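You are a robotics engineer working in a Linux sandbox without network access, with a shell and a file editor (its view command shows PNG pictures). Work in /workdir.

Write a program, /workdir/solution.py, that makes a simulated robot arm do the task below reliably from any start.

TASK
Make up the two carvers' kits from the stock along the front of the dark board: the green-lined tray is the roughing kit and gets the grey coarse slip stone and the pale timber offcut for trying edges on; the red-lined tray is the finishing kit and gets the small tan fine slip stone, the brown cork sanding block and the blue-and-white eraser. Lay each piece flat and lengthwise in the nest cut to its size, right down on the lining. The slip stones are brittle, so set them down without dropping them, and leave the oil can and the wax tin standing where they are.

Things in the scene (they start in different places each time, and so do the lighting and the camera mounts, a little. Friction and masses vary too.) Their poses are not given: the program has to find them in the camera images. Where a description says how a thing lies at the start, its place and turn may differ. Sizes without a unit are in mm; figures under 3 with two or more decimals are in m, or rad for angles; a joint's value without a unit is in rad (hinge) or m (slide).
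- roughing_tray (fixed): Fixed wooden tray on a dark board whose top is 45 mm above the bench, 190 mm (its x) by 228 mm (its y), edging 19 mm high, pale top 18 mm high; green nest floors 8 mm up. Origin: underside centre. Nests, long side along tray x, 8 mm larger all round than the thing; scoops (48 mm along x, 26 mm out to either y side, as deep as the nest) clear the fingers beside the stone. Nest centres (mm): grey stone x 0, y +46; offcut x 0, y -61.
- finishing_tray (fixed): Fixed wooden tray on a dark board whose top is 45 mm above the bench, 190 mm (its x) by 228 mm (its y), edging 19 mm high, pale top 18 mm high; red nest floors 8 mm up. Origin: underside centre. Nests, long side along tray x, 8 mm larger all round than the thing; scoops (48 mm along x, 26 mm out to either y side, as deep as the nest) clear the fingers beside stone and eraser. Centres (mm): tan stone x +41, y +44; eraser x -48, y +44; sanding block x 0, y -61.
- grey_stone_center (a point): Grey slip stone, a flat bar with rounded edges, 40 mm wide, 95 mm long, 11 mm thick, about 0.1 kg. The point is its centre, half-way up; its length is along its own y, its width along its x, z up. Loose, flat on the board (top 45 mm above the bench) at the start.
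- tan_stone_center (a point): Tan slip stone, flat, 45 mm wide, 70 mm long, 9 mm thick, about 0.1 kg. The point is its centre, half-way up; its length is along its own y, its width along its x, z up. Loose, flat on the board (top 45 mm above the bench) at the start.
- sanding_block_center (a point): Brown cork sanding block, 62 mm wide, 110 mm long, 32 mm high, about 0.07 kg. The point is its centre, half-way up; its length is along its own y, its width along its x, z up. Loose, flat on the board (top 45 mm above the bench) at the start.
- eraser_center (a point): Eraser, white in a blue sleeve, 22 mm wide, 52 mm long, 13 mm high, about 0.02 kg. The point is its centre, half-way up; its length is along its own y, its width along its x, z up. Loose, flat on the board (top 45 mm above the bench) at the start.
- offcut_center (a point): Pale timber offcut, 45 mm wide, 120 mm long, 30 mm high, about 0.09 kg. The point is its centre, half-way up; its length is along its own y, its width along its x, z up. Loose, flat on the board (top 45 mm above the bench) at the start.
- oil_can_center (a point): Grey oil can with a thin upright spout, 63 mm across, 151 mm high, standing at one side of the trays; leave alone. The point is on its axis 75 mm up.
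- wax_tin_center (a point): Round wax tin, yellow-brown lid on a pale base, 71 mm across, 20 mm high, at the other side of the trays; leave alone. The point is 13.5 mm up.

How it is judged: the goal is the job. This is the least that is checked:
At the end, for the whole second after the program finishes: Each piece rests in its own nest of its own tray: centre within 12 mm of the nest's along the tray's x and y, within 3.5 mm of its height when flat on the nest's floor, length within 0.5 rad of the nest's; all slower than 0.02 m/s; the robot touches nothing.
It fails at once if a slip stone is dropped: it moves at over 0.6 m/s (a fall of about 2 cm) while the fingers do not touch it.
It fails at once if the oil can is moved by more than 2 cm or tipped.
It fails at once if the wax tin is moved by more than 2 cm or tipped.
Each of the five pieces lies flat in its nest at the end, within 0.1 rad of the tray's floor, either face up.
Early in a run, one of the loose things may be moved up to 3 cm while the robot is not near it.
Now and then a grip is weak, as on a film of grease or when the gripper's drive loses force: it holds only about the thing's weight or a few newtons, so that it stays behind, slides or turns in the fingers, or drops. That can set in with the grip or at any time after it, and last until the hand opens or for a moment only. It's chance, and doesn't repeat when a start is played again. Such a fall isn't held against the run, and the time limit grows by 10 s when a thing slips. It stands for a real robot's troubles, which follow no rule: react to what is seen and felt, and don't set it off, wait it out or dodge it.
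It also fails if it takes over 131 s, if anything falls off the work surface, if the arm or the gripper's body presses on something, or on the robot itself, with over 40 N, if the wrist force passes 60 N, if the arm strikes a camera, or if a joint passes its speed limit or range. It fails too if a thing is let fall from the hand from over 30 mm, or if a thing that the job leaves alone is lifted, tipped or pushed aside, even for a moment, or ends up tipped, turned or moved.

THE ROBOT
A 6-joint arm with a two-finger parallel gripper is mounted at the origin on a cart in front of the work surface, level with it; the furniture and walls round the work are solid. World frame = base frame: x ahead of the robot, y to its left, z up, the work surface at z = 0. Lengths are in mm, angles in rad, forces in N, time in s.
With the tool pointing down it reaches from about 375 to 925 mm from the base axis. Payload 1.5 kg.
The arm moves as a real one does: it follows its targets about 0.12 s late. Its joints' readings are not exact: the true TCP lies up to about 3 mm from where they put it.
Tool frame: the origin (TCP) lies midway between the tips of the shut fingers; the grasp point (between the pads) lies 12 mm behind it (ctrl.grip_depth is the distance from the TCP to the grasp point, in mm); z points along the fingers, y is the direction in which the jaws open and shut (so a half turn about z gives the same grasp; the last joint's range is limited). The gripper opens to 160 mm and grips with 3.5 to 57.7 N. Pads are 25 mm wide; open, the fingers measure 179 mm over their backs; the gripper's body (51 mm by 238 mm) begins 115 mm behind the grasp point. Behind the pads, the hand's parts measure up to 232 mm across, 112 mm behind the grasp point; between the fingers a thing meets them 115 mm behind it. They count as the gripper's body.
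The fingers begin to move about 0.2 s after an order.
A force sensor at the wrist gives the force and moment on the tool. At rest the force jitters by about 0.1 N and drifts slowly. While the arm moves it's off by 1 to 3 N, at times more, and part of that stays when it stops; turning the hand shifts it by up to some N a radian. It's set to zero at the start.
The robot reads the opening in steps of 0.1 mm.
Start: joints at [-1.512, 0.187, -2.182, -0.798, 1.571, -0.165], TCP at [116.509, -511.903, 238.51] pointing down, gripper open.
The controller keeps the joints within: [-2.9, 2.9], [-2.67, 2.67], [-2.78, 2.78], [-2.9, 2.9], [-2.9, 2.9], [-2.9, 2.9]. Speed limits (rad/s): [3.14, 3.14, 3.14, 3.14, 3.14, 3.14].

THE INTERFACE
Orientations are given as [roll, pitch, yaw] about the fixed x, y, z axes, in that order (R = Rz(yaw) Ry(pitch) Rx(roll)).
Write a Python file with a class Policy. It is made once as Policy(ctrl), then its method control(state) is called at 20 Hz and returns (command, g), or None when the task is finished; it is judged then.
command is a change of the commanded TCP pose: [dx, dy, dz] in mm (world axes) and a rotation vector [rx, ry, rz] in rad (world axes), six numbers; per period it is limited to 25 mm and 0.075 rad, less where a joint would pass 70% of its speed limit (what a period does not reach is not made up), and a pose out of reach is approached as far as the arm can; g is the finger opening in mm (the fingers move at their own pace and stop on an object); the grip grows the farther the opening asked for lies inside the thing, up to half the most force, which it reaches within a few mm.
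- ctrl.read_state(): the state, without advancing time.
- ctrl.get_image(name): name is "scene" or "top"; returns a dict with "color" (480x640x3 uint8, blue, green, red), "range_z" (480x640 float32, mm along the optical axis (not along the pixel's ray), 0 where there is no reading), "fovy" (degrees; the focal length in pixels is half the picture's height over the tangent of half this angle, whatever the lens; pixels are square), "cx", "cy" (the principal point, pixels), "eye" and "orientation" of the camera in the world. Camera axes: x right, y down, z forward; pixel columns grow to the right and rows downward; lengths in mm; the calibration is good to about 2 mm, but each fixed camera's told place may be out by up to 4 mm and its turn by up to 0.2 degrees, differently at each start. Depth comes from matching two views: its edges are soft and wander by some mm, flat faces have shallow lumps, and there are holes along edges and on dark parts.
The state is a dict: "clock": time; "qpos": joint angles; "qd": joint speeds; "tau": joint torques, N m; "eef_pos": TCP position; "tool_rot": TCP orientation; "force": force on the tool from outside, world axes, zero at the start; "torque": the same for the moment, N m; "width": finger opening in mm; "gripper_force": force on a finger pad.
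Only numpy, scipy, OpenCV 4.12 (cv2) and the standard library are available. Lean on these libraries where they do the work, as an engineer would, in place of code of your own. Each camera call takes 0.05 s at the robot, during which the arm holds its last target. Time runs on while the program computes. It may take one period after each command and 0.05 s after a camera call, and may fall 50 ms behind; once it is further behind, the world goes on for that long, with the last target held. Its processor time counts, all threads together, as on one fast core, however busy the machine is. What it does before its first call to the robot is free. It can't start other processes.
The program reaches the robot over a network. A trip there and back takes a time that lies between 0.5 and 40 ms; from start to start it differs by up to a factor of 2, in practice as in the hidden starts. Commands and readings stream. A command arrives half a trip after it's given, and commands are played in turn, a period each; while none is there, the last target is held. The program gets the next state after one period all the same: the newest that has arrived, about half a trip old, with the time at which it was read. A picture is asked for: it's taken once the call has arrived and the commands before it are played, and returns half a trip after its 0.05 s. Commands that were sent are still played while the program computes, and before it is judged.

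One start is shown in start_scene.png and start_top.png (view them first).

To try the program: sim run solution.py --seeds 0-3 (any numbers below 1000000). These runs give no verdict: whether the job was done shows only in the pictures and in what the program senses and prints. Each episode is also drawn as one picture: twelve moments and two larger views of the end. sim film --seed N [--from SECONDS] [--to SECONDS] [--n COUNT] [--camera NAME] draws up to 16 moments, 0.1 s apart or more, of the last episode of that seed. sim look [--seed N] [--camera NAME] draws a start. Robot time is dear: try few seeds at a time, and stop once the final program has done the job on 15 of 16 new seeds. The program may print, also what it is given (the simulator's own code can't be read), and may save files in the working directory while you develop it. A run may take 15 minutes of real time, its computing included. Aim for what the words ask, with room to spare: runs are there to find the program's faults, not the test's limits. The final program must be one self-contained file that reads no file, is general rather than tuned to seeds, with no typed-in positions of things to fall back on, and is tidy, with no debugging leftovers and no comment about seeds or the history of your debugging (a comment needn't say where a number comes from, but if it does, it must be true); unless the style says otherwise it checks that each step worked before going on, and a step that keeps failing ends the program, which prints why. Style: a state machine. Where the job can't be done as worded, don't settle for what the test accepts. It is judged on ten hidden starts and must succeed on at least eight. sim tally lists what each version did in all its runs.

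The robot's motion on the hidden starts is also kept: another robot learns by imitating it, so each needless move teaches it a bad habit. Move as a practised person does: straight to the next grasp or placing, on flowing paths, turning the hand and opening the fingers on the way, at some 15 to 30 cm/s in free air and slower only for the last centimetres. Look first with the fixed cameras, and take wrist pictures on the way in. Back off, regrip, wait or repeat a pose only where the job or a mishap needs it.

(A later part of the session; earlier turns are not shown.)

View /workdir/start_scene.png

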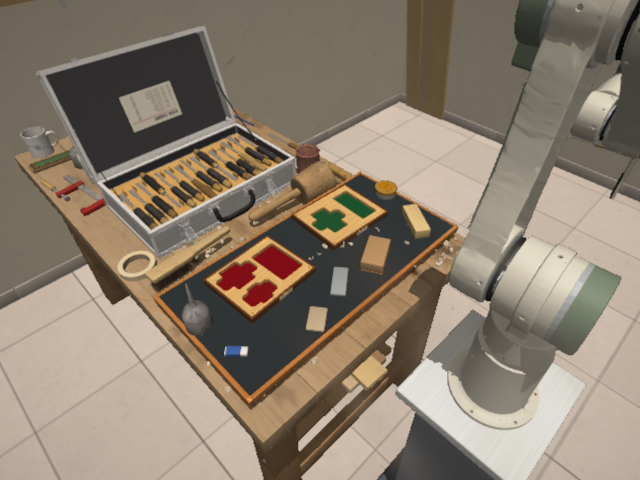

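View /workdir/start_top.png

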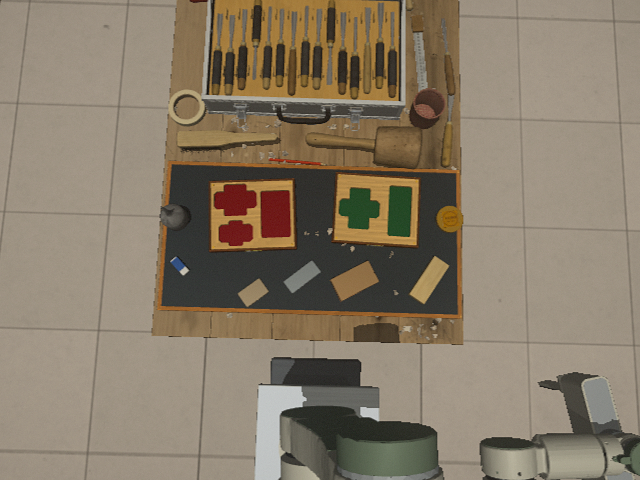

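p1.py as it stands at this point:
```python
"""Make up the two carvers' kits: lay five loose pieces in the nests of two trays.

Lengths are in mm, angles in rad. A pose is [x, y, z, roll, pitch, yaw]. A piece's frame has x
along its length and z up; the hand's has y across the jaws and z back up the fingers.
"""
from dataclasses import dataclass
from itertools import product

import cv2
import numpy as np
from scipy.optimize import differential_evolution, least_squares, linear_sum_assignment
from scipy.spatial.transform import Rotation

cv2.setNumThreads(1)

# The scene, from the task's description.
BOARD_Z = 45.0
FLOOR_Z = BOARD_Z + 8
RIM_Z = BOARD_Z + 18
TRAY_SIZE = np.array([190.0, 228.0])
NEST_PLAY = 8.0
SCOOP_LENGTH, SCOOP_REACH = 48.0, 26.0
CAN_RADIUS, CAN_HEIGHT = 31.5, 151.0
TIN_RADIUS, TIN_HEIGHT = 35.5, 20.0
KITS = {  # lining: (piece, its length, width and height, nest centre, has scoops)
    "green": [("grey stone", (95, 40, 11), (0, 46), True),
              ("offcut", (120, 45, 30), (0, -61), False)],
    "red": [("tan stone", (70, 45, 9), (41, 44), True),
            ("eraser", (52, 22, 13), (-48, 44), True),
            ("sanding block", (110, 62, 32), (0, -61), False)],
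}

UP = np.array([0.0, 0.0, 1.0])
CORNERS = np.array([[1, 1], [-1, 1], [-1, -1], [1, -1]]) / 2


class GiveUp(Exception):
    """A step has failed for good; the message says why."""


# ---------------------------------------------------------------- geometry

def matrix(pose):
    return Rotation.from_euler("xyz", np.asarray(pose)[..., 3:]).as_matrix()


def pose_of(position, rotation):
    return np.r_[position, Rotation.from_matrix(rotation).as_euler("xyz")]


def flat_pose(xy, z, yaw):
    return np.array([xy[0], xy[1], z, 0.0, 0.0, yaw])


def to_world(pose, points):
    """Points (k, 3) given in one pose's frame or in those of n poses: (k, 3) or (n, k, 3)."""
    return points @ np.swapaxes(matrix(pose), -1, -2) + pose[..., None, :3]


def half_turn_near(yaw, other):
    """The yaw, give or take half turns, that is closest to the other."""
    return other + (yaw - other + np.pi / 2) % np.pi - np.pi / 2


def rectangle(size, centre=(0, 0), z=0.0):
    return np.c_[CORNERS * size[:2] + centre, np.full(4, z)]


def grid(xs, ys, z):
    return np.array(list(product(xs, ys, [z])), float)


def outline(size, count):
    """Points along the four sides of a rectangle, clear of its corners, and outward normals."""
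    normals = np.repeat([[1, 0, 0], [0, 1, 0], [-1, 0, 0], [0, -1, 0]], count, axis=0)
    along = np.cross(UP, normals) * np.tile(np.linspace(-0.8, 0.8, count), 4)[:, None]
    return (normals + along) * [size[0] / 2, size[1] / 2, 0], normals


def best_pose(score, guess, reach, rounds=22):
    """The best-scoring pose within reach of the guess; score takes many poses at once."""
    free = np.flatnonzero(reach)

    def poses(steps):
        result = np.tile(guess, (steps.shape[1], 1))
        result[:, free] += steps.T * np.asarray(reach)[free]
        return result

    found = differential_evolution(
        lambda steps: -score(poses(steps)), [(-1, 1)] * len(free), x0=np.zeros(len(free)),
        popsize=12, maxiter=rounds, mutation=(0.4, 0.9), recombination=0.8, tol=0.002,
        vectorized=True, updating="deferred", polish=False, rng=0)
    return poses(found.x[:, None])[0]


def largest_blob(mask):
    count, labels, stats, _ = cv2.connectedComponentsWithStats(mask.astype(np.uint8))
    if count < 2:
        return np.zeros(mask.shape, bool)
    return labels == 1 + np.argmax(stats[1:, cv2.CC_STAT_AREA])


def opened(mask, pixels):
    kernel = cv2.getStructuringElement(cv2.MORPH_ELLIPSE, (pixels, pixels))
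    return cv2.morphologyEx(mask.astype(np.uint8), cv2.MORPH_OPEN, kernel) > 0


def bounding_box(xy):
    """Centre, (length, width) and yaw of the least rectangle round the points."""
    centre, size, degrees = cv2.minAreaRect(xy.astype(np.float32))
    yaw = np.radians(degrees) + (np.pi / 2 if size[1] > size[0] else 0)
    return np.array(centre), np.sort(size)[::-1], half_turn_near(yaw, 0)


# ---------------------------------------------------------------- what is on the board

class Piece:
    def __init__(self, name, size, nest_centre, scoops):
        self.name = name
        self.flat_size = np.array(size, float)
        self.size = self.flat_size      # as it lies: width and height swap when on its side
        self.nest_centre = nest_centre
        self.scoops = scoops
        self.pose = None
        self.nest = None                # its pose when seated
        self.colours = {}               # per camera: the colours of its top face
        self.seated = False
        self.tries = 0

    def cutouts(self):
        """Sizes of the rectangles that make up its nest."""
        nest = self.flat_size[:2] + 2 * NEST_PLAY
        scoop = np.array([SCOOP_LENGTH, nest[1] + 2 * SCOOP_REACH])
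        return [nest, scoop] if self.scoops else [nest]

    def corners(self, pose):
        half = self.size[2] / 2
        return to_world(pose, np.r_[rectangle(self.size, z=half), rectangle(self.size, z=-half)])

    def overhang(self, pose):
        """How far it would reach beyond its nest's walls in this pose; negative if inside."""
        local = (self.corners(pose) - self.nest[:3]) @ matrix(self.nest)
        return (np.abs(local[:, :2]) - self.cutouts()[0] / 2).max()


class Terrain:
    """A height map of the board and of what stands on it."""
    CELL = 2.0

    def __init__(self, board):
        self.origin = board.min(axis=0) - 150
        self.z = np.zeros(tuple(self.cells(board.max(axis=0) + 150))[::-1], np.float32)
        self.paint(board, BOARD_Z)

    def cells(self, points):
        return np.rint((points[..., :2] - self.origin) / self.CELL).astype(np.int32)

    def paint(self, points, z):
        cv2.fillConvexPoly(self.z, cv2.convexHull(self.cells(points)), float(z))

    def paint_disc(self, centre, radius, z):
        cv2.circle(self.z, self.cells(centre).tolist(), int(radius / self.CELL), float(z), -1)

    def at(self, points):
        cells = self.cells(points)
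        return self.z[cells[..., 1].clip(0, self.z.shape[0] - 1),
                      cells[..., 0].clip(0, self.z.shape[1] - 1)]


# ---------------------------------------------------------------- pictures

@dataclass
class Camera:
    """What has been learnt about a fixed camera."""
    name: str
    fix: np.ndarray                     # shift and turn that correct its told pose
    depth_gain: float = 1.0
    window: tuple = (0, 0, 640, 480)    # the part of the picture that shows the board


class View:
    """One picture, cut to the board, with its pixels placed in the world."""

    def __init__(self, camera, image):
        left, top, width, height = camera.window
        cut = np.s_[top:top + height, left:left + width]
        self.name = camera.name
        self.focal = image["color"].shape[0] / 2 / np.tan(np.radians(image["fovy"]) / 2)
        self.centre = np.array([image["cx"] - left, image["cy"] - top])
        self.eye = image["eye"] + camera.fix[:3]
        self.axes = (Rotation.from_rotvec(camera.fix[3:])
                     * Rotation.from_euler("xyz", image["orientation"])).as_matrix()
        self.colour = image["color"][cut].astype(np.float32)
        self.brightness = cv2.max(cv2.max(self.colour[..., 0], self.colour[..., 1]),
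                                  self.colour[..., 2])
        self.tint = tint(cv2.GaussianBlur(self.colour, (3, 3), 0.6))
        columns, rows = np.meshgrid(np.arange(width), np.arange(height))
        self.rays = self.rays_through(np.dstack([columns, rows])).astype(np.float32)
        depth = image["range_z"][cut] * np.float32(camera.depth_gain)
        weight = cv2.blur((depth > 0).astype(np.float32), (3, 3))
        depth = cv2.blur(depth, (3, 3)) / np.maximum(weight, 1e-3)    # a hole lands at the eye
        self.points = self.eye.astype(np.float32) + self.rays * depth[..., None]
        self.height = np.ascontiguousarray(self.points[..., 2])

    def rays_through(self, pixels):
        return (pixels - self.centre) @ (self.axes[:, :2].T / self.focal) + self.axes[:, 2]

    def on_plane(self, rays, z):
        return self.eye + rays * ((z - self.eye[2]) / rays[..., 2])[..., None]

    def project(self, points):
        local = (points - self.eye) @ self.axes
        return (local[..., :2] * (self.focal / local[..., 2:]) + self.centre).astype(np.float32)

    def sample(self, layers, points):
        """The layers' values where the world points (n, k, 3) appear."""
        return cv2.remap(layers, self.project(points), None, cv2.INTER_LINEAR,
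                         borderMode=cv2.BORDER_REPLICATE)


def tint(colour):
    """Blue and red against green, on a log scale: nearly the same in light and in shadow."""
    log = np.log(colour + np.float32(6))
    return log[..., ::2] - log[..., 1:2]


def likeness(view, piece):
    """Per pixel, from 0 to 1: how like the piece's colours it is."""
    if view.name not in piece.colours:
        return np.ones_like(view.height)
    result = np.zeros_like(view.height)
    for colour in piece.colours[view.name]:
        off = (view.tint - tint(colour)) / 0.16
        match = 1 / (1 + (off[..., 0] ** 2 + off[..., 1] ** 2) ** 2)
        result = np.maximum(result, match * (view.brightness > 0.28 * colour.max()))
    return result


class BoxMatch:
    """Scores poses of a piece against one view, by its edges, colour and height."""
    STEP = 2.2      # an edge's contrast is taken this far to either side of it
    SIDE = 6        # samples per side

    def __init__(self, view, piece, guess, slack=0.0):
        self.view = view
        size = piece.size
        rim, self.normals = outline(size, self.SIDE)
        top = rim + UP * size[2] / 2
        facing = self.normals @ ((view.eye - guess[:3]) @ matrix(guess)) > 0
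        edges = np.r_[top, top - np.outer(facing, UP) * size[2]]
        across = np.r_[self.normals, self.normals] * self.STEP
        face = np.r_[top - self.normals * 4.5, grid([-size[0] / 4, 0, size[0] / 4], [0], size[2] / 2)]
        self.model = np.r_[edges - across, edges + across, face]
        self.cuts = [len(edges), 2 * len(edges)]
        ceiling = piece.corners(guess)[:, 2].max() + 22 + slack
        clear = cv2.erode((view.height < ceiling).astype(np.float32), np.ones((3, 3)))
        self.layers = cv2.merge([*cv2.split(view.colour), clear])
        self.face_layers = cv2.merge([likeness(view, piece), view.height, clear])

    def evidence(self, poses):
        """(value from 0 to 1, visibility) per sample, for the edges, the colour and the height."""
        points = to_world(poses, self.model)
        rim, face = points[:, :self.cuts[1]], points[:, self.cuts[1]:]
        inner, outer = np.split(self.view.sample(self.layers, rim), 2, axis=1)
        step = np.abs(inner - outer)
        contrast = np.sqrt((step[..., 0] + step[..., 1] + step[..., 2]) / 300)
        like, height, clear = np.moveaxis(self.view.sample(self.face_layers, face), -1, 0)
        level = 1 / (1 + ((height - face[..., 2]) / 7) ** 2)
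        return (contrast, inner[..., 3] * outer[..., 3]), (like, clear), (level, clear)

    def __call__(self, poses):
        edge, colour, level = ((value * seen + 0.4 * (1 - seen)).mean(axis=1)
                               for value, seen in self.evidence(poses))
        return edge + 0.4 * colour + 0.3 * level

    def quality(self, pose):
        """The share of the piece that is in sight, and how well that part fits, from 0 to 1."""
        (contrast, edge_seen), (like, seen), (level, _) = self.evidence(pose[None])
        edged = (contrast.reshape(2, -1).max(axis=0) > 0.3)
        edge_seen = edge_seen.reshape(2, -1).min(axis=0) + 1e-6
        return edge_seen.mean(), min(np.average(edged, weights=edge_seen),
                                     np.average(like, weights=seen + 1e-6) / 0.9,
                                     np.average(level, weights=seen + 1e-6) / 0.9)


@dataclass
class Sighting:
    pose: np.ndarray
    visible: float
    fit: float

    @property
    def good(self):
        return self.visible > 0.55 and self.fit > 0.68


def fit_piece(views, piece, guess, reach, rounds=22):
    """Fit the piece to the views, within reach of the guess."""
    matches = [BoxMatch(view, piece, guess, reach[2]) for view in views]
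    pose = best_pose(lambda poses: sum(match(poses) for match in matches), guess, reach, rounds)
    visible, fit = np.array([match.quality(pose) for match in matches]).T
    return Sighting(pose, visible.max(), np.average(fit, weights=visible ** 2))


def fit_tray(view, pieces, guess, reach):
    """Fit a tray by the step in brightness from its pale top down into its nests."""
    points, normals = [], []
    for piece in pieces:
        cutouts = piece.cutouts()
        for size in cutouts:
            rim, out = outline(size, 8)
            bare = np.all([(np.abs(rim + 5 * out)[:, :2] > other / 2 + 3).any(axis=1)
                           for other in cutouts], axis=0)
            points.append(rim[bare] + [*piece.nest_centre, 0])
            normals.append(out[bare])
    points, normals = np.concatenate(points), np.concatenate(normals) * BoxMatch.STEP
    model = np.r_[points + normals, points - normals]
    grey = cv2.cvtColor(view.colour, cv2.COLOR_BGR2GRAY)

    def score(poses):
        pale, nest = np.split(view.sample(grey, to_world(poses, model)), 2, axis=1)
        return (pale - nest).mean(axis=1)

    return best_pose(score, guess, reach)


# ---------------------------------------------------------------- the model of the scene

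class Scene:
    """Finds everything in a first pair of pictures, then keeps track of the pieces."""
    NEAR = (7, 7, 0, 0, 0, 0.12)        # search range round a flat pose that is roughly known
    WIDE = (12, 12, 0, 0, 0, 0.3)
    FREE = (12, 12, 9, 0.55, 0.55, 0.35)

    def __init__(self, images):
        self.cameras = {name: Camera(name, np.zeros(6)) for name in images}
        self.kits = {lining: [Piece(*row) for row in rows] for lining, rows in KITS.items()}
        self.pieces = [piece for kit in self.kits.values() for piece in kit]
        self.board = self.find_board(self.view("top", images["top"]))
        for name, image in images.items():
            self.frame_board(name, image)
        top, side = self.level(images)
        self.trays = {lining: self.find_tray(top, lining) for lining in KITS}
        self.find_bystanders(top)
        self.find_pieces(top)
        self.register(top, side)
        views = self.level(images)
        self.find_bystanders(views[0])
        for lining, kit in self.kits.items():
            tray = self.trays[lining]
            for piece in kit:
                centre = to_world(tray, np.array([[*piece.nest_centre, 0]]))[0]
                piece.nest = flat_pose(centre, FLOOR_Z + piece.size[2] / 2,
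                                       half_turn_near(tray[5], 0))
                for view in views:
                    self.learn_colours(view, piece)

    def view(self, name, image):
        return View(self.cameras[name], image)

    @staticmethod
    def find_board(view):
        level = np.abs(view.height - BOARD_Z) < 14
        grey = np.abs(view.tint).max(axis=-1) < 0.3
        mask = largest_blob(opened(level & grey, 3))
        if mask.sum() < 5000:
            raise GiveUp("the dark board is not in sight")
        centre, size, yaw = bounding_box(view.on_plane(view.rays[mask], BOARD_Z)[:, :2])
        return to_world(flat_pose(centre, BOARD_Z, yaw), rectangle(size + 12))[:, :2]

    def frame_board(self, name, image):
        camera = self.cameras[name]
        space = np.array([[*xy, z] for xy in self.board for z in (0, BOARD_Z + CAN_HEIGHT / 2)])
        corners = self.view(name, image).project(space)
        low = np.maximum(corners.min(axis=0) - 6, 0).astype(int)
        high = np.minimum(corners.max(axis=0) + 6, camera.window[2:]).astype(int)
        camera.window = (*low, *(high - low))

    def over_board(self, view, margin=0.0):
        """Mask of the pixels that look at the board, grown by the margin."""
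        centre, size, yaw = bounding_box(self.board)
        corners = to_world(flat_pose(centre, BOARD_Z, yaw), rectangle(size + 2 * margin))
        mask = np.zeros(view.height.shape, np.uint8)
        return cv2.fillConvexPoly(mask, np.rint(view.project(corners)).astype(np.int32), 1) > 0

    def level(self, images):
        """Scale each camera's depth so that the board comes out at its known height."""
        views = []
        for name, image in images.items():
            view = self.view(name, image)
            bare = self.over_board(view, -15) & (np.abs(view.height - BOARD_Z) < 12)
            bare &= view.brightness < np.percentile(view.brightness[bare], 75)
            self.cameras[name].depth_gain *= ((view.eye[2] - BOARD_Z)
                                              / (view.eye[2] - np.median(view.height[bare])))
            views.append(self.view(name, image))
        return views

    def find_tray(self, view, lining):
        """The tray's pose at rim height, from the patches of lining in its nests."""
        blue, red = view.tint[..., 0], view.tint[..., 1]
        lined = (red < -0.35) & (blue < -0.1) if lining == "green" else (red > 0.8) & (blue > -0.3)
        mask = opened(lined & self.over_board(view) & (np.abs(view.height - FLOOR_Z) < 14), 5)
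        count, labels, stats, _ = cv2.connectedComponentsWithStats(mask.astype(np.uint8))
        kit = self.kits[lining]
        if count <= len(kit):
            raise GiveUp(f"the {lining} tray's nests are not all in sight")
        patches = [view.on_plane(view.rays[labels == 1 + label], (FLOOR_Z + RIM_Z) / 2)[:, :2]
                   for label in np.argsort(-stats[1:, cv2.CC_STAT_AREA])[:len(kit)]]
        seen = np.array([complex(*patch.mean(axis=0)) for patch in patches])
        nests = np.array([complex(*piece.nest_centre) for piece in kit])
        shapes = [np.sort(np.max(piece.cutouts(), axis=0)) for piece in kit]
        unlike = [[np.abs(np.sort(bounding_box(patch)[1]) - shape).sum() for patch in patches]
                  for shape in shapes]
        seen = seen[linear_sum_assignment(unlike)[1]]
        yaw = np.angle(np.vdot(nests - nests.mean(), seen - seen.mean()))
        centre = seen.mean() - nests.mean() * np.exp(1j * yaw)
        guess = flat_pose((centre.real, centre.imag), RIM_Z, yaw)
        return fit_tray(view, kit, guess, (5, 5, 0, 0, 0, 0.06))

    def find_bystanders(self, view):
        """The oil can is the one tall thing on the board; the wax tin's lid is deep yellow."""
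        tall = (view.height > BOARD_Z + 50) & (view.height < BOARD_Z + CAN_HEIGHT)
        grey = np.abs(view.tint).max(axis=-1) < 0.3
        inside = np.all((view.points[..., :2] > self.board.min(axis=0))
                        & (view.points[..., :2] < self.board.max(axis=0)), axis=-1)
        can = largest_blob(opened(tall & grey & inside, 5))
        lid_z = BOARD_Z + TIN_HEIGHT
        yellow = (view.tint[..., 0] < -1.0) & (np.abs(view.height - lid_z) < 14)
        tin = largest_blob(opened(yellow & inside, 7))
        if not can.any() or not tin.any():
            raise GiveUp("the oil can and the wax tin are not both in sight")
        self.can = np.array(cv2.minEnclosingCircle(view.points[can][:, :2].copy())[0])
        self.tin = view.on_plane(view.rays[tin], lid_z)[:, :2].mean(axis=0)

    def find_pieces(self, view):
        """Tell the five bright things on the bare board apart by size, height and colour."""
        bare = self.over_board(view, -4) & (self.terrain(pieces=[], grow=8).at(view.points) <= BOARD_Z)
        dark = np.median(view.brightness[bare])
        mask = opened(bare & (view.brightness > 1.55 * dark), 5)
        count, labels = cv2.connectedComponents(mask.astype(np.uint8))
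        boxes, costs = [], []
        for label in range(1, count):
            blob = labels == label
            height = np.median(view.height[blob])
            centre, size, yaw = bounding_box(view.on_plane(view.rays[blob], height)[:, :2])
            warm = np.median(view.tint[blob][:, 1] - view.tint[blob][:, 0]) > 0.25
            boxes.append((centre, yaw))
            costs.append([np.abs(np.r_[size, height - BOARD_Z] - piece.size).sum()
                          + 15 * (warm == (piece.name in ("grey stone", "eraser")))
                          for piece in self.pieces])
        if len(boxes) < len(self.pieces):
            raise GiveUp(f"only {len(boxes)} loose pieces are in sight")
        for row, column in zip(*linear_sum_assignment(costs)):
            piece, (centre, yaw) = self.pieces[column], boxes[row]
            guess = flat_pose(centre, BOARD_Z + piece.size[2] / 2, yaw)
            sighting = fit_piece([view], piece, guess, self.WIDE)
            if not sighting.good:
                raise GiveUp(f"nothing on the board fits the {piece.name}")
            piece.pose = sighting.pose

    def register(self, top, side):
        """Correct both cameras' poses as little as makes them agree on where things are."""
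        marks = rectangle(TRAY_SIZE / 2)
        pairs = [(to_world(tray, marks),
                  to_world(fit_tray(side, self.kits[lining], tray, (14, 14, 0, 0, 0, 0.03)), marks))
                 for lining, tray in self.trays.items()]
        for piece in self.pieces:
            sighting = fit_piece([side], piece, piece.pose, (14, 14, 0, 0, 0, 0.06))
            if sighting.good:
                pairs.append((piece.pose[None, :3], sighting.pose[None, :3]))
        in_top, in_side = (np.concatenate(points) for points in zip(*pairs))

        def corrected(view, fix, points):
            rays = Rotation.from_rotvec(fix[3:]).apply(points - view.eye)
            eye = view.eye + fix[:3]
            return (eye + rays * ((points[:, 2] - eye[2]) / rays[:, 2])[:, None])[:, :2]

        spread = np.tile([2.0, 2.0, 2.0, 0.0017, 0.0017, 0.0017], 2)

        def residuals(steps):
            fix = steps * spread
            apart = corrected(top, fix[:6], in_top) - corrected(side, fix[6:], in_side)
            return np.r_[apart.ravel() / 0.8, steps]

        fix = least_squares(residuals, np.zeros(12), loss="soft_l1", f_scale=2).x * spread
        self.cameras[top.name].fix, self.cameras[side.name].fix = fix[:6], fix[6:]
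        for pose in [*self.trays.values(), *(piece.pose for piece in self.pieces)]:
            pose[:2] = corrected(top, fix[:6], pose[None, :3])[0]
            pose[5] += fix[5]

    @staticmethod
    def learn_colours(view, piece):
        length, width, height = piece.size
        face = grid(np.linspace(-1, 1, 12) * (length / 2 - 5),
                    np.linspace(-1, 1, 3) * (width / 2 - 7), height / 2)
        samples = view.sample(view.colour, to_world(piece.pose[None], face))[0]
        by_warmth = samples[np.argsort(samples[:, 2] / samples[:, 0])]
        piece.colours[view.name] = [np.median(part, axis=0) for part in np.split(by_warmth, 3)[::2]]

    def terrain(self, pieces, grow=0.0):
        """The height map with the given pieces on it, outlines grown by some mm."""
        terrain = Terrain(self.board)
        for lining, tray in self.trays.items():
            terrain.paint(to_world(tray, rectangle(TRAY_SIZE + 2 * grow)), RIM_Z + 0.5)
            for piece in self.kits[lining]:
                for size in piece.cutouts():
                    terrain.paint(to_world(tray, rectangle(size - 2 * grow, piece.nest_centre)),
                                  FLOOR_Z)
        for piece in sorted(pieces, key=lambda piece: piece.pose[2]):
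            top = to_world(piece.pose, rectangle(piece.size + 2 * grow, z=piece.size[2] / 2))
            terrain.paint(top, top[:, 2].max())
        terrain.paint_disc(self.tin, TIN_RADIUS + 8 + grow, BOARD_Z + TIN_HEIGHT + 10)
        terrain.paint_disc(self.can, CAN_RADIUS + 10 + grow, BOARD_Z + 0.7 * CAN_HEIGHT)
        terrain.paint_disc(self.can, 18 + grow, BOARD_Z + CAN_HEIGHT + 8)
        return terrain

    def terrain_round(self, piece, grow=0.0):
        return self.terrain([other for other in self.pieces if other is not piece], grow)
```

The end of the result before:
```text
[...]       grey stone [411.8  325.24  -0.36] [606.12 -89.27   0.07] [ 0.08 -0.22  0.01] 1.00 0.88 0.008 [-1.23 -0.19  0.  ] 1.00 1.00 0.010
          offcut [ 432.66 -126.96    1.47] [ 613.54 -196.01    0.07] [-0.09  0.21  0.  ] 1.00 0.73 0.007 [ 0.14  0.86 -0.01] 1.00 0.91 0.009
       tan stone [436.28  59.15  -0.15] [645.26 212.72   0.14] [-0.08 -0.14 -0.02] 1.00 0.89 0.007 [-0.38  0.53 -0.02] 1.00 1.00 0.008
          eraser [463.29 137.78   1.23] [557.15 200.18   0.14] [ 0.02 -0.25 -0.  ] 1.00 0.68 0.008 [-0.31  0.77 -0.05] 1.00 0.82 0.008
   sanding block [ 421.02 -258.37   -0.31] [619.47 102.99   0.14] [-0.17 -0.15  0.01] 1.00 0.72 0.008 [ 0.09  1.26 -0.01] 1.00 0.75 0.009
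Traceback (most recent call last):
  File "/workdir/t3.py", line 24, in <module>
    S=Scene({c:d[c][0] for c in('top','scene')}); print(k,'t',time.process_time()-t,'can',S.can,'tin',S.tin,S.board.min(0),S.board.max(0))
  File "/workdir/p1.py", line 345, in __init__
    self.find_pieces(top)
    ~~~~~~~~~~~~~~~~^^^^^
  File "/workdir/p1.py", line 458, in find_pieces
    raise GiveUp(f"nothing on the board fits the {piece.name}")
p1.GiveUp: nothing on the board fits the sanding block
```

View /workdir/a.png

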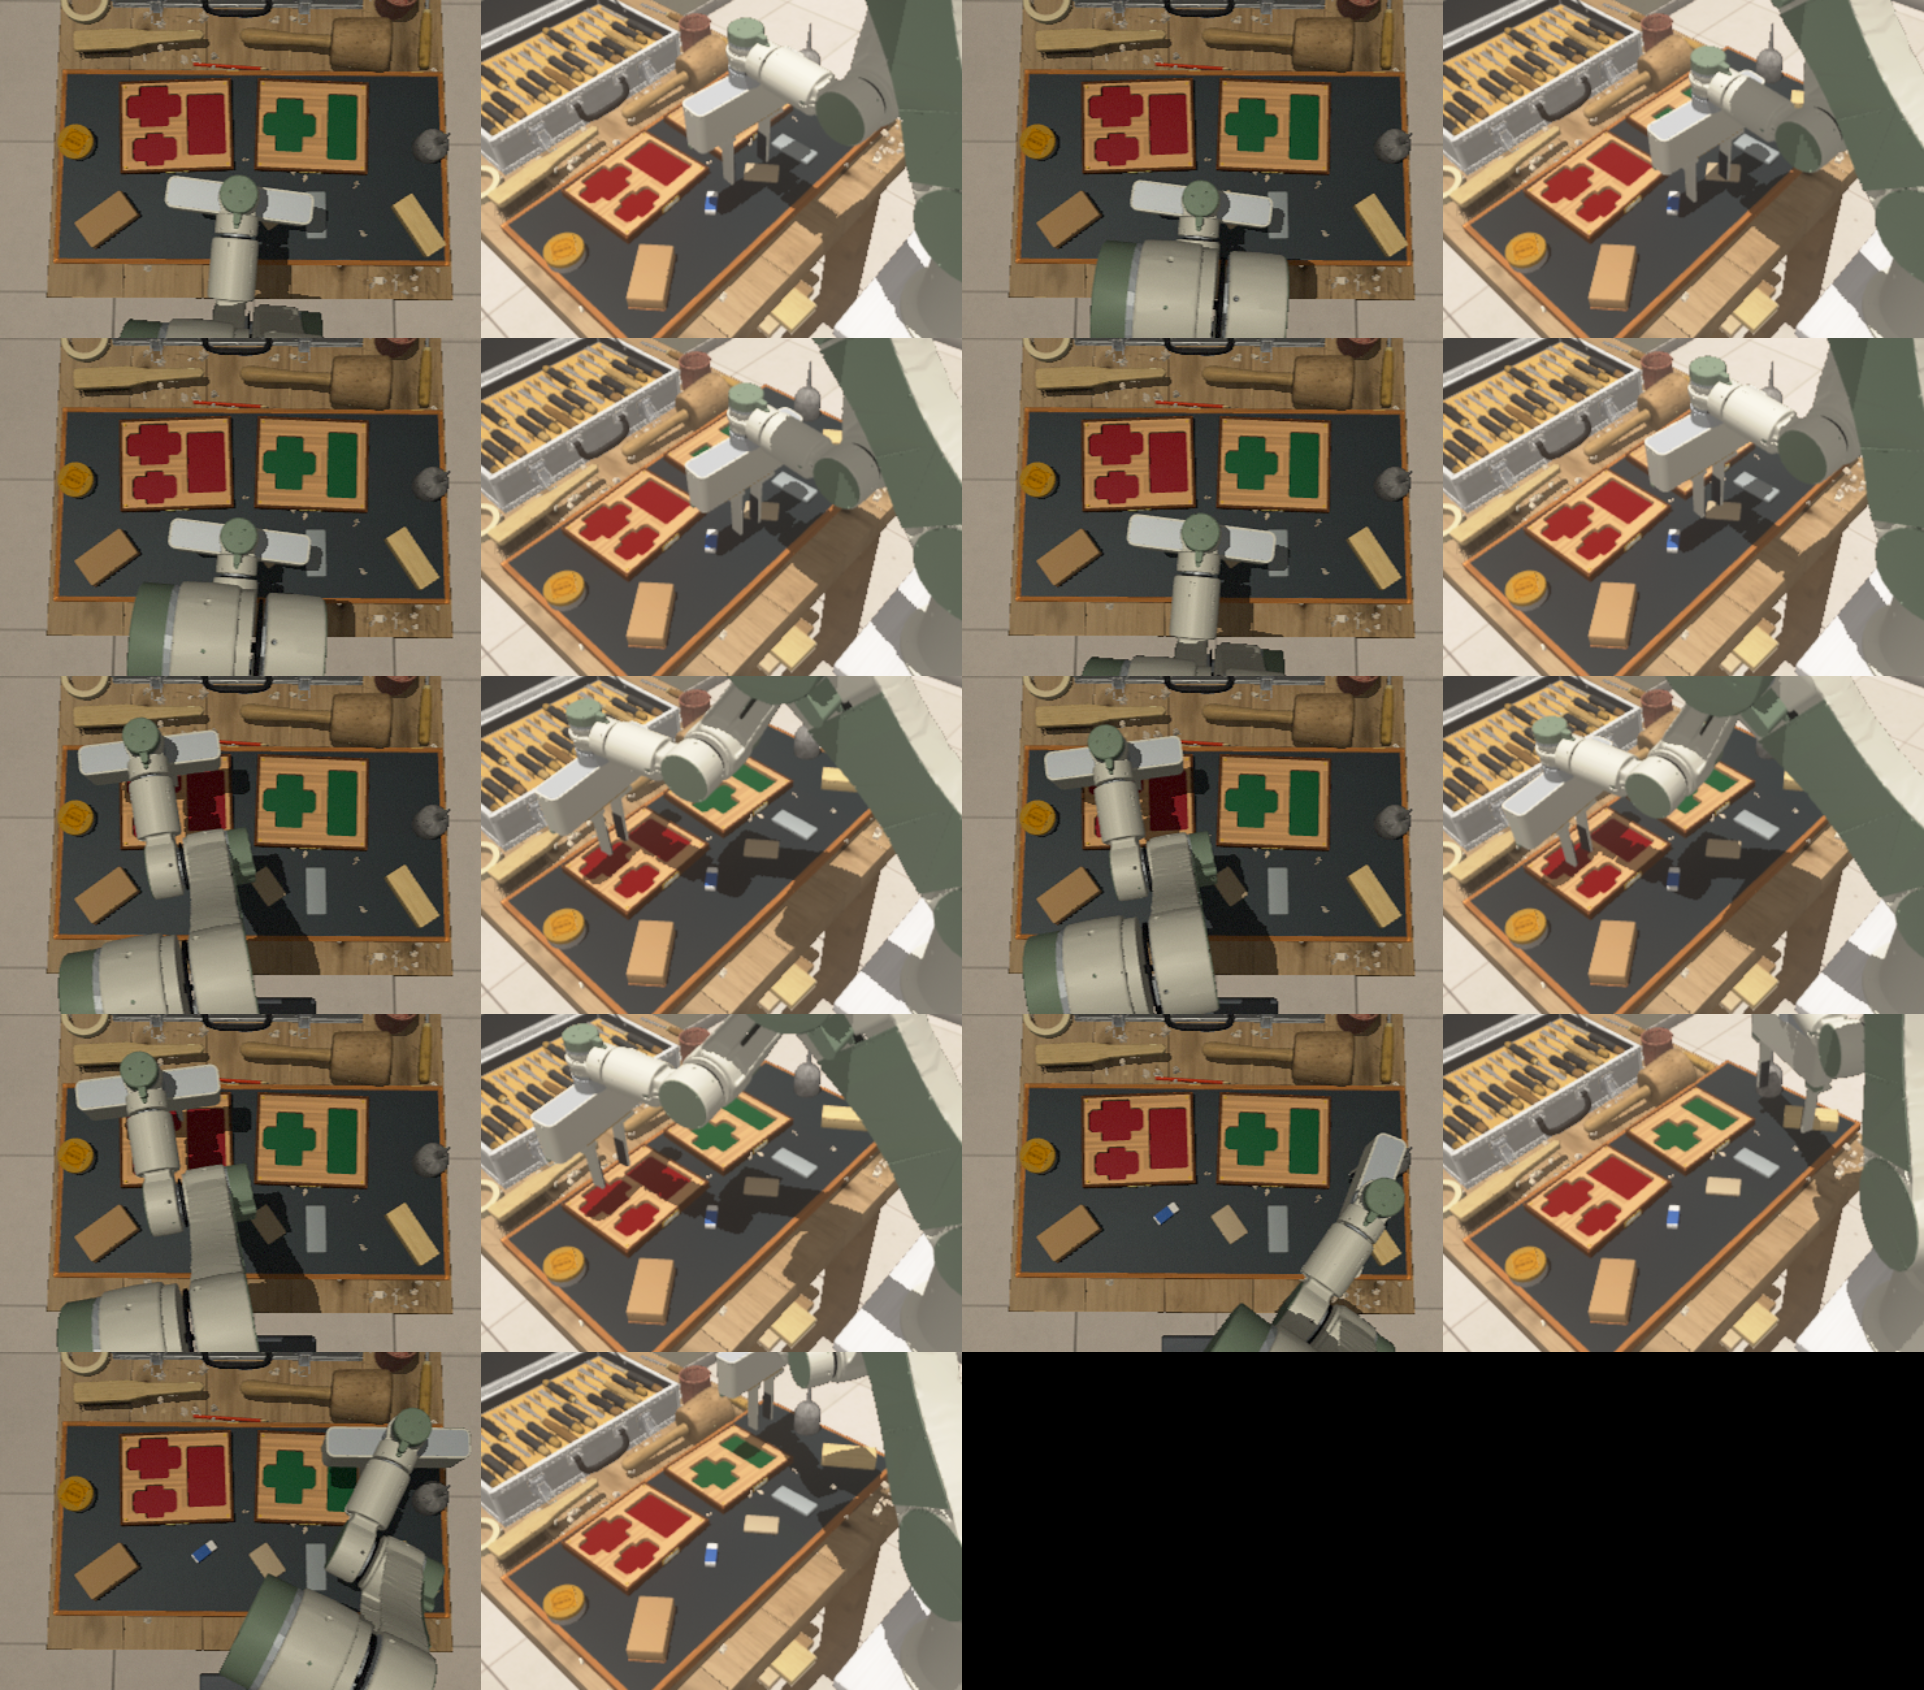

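```bash
cd /workdir; python3 - <<'E'
s=open('p1.py').read()
s=s.replace('''        face = np.r_[top - self.normals * 4.5, grid([-size[0] / 4, 0, size[0] / 4], [0], size[2] / 2)]
        self.model = np.r_[edges - across, edges + across, face]
        self.cuts = [len(edges), 2 * len(edges)]
''','''        middle = grid(np.linspace(-1, 1, 5) * (size[0] / 2 - 12),
                      np.linspace(-1, 1, 3) * max(size[1] / 2 - 12, 1), size[2] / 2)
        self.model = np.r_[edges - across, edges + across, top - self.normals * 4.5, middle]
''').replace('''        rim, self.normals = outline''','''        rim, normals = outline''').replace('self.normals','normals')
s=s.replace('''        rim, face = points[:, :self.cuts[1]], points[:, self.cuts[1]:]
''','''        sides = 4 * self.SIDE
        rim, face = np.split(points, [4 * sides], axis=1)
''').replace('''        level = 1 / (1 + ((height - face[..., 2]) / 7) ** 2)
        return (contrast, inner[..., 3] * outer[..., 3]), (like, clear), (level, clear)
''','''        level = 1 / (1 + ((height - face[..., 2])[:, sides:] / 8) ** 2)
        return (contrast, inner[..., 3] * outer[..., 3]), (like, clear), (level, clear[:, sides:])
''').replace('(like, seen), (level, _) = self.evidence(pose[None])','*face = self.evidence(pose[None])').replace('''        return edge_seen.mean(), min(np.average(edged, weights=edge_seen),
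                                     np.average(like, weights=seen + 1e-6) / 0.9,
                                     np.average(level, weights=seen + 1e-6) / 0.9)
''','''        fits = [np.average(value, weights=seen + 1e-6) / 0.85 for value, seen in face]
        return edge_seen.mean(), min(np.average(edged, weights=edge_seen), *fits)
''')
open('p1.py','w').write(s)
E
OMP_NUM_THREADS=1 python3 t3.py
```

View /workdir/a.png

```text
0 t 0.24854401400000004 can [554.1  391.37] tin [ 611.92 -323.86] [ 337.34 -354.28] [727.14 424.01]
   top [ 0.48 -0.86 -1.14] [-0.78 -0.46  0.53] 0.9947058401027405
   scene [-0.48  0.86  0.82] [-0.83  1.8  -0.51] 0.9988450889984388
  view 0.007454497000000004
      grey stone [411.76 325.02  -0.36] [606.09 -89.41   0.07] [ 0.08 -0.22  0.  ] 1.00 1.00 0.008 [-1.32 -0.06 -0.  ] 1.00 1.00 0.010
          offcut [ 432.69 -126.97    1.47] [ 613.51 -196.16    0.07] [-0.08  0.08 -0.  ] 1.00 1.00 0.008 [ 0.4   0.38 -0.  ] 1.00 1.00 0.009
       tan stone [436.21  58.77  -0.15] [645.2  212.53   0.14] [ 0.12 -0.04 -0.01] 1.00 1.00 0.007 [-0.65  0.47 -0.01] 1.00 1.00 0.009
          eraser [463.3  137.73   1.23] [557.09 199.97   0.14] [ 0.02 -0.08  0.  ] 1.00 0.96 0.009 [-0.36  0.38 -0.05] 1.00 1.00 0.008
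   sanding block [ 420.78 -258.7    -0.31] [619.42 102.8    0.14] [-0.02  0.07  0.  ] 1.00 1.00 0.009 [ 0.1   0.83 -0.01] 1.00 1.00 0.009
1 t 0.25458969200000003 can [613.68 392.3 ] tin [ 579.26 -321.74] [ 343.36 -358.66] [734.77 421.82]
   top [-1.64  0.56 -0.81] [ 0.47  1.29 -0.  ] 0.9991979258040956
   scene [ 1.64 -0.56  2.45] [-2.8   0.78  0.5 ] 0.998306707852842
  view 0.007278596999999998
      grey stone [402.01 173.62   1.24] [596.14 249.23   0.13] [ 0.16 -0.2  -0.  ] 1.00 1.00 0.009 [-0.13  0.19 -0.  ] 1.00 1.00 0.009
          offcut [429.21 310.71   1.36] [609.51 143.07   0.13] [ 0.07 -0.84  0.  ] 0.91 1.00 0.008 [-0.63 -1.05 -0.  ] 1.00 1.00 0.010
       tan stone [ 425.79 -166.99    0.68] [645.87 -60.5   -0.12] [ 0.01 -0.01  0.  ] 1.00 1.00 0.010 [-0.06  0.34  0.01] 1.00 1.00 0.011
          eraser [ 444.99 -279.29    1.65] [557.48 -50.08  -0.12] [-0.    0.13  0.01] 1.00 0.96 0.008 [-0.44  2.05 -0.04] 1.00 0.91 0.009
   sanding block [431.33  50.64   0.56] [ 592.86 -159.98   -0.12] [-0.04 -0.15  0.  ] 1.00 1.00 0.009 [-0.56  0.72  0.  ] 1.00 1.00 0.009
2 t 0.205245911 can [556.15 389.64] tin [ 596.93 -330.08] [ 339.1 -364.4] [731.28 417.61]
   top [0.12 0.84 0.51] [ 0.84 -0.15  0.22] 1.00280987497147
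   scene [-0.12 -0.84 -0.42] [ 0.06  1.39 -0.51] 1.0030569453304794
  view 0.004917048000000035
      grey stone [426.04  65.35   0.54] [593.21 251.79   0.03] [-0.18  0.04 -0.  ] 1.00 1.00 0.008 [0.16 0.26 0.01] 1.00 1.00 0.009
          offcut [407.36 182.86   1.45] [596.15 144.83   0.03] [-0.26  0.05  0.  ] 1.00 1.00 0.009 [-0.04  0.04  0.  ] 1.00 1.00 0.008
       tan stone [424.9  345.05   1.18] [633.56 -42.16   0.06] [0.03 0.04 0.  ] 1.00 1.00 0.008 [-1.37  0.42 -0.02] 1.00 1.00 0.008
          eraser [443.91 -56.75   0.99] [544.74 -47.81   0.06] [ 0.23 -0.08 -0.01] 1.00 0.98 0.008 [ 0.02  0.6  -0.04] 1.00 0.99 0.009
   sanding block [ 410.18 -210.05   -1.44] [ 599.31 -149.55    0.06] [0.12 0.04 0.01] 1.00 1.00 0.009 [ 0.17  0.19 -0.  ] 1.00 1.00 0.009
3 t 0.26143098899999995 can [ 567.66 -326.75] tin [577.85 385.27] [ 341.98 -360.24] [734.44 421.34]
   top [-2.17 -0.56 -0.56] [-0.29  1.86 -0.44] 1.000696124791584
   scene [2.17 0.56 1.29] [-1.48  0.28  1.52] 0.9990549299229337
  view 0.0054069279999999775
      grey stone [432.49 -98.58   0.01] [614.41 -45.84  -0.04] [ 0.17 -0.05  0.01] 1.00 1.00 0.009 [-0.52  0.68  0.01] 1.00 1.00 0.008
          offcut [ 411.8  -299.65    0.56] [ 610.32 -152.76   -0.04] [ 0.02 -0.09 -0.  ] 1.00 1.00 0.008 [ 0.42  0.93 -0.02] 0.74 1.00 0.008
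       tan stone [441.42  -1.09   0.62] [651.59 229.86   0.04] [ 0.01 -0.17 -0.01] 1.00 1.00 0.008 [-0.05 -0.12  0.  ] 1.00 1.00 0.008
          eraser [462.45 125.47  -0.93] [562.68 225.95   0.04] [ 0.04 -0.05  0.  ] 1.00 1.00 0.009 [-0.49  0.46  0.01] 1.00 1.00 0.010
   sanding block [421.28 316.86  -0.93] [615.25 123.16   0.04] [-0.22 -0.24  0.  ] 1.00 1.00 0.008 [-0.42 -0.09 -0.  ] 1.00 1.00 0.007
4 t 0.20743346000000007 can [548.98 389.92] tin [ 572.2  -321.52] [ 338.56 -359.17] [729.3  418.87]
   top [0.18 0.42 0.45] [ 0.42 -0.39  1.13] 0.9968612696821513
   scene [-0.18 -0.42 -0.71] [ 0.26  2.02 -1.36] 1.0020569255286773
  view 0.004964878000000006
      grey stone [ 434.76 -218.74   -0.07] [598.2  -59.44   0.11] [ 0.1   0.04 -0.  ] 1.00 1.00 0.009 [-0.19  0.95 -0.  ] 1.00 1.00 0.008
          offcut [411.87  75.11   0.06] [ 609.84 -165.81    0.11] [ 0.03 -0.05 -0.01] 1.00 1.00 0.008 [ 0.15 -0.72  0.  ] 1.00 1.00 0.008
       tan stone [430.44 185.56  -1.26] [665.92 203.65  -0.14] [ 0.06 -0.2   0.01] 1.00 1.00 0.009 [-0.1   0.4  -0.02] 1.00 1.00 0.009
          eraser [ 426.69 -108.59   -0.8 ] [577.85 216.49  -0.14] [ 0.04 -0.06  0.  ] 1.00 1.00 0.009 [-0.87  0.73  0.01] 1.00 0.93 0.011
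   sanding block [397.09 339.54   1.51] [610.2  105.66  -0.14] [0.04 0.21 0.  ] 1.00 1.00 0.008 [-0.84  0.31 -0.  ] 1.00 1.00 0.013
5 t 0.26073477899999986 can [612.46 389.14] tin [ 578.   -319.85] [ 334.3  -358.42] [725.76 420.09]
   top [-0.03  0.27  0.41] [-0.2   0.02  2.65] 1.0010057853274772
   scene [ 0.03 -0.27 -0.65] [ 1.56  1.46 -2.78] 1.000475917871099
  view 0.006026408000000316
      grey stone [384.3  175.87   0.95] [611.26 261.37  -0.  ] [-0.05  0.05  0.  ] 1.00 1.00 0.010 [-1.37  0.2  -0.  ] 1.00 1.00 0.010
          offcut [ 434.51 -247.31   -0.81] [611.03 154.37  -0.  ] [ 0.08 -0.02  0.  ] 1.00 1.00 0.009 [ 1.48 -1.49  0.  ] 1.00 1.00 0.009
       tan stone [432.84 -77.54  -0.12] [646.28 -83.43   0.01] [ 0.02 -0.14  0.01] 1.00 1.00 0.007 [0.11 1.92 0.02] 1.00 1.00 0.009
          eraser [407.51 309.45   0.85] [557.28 -83.99   0.01] [ 0.02  0.11 -0.  ] 1.00 1.00 0.009 [-0.62 -0.35 -0.01] 1.00 0.99 0.009
   sanding block [417.24   3.88  -0.01] [ 605.94 -188.69    0.01] [ 0.06  0.1  -0.01] 1.00 1.00 0.009 [-1.08  0.51 -0.01] 1.00 1.00 0.010
```

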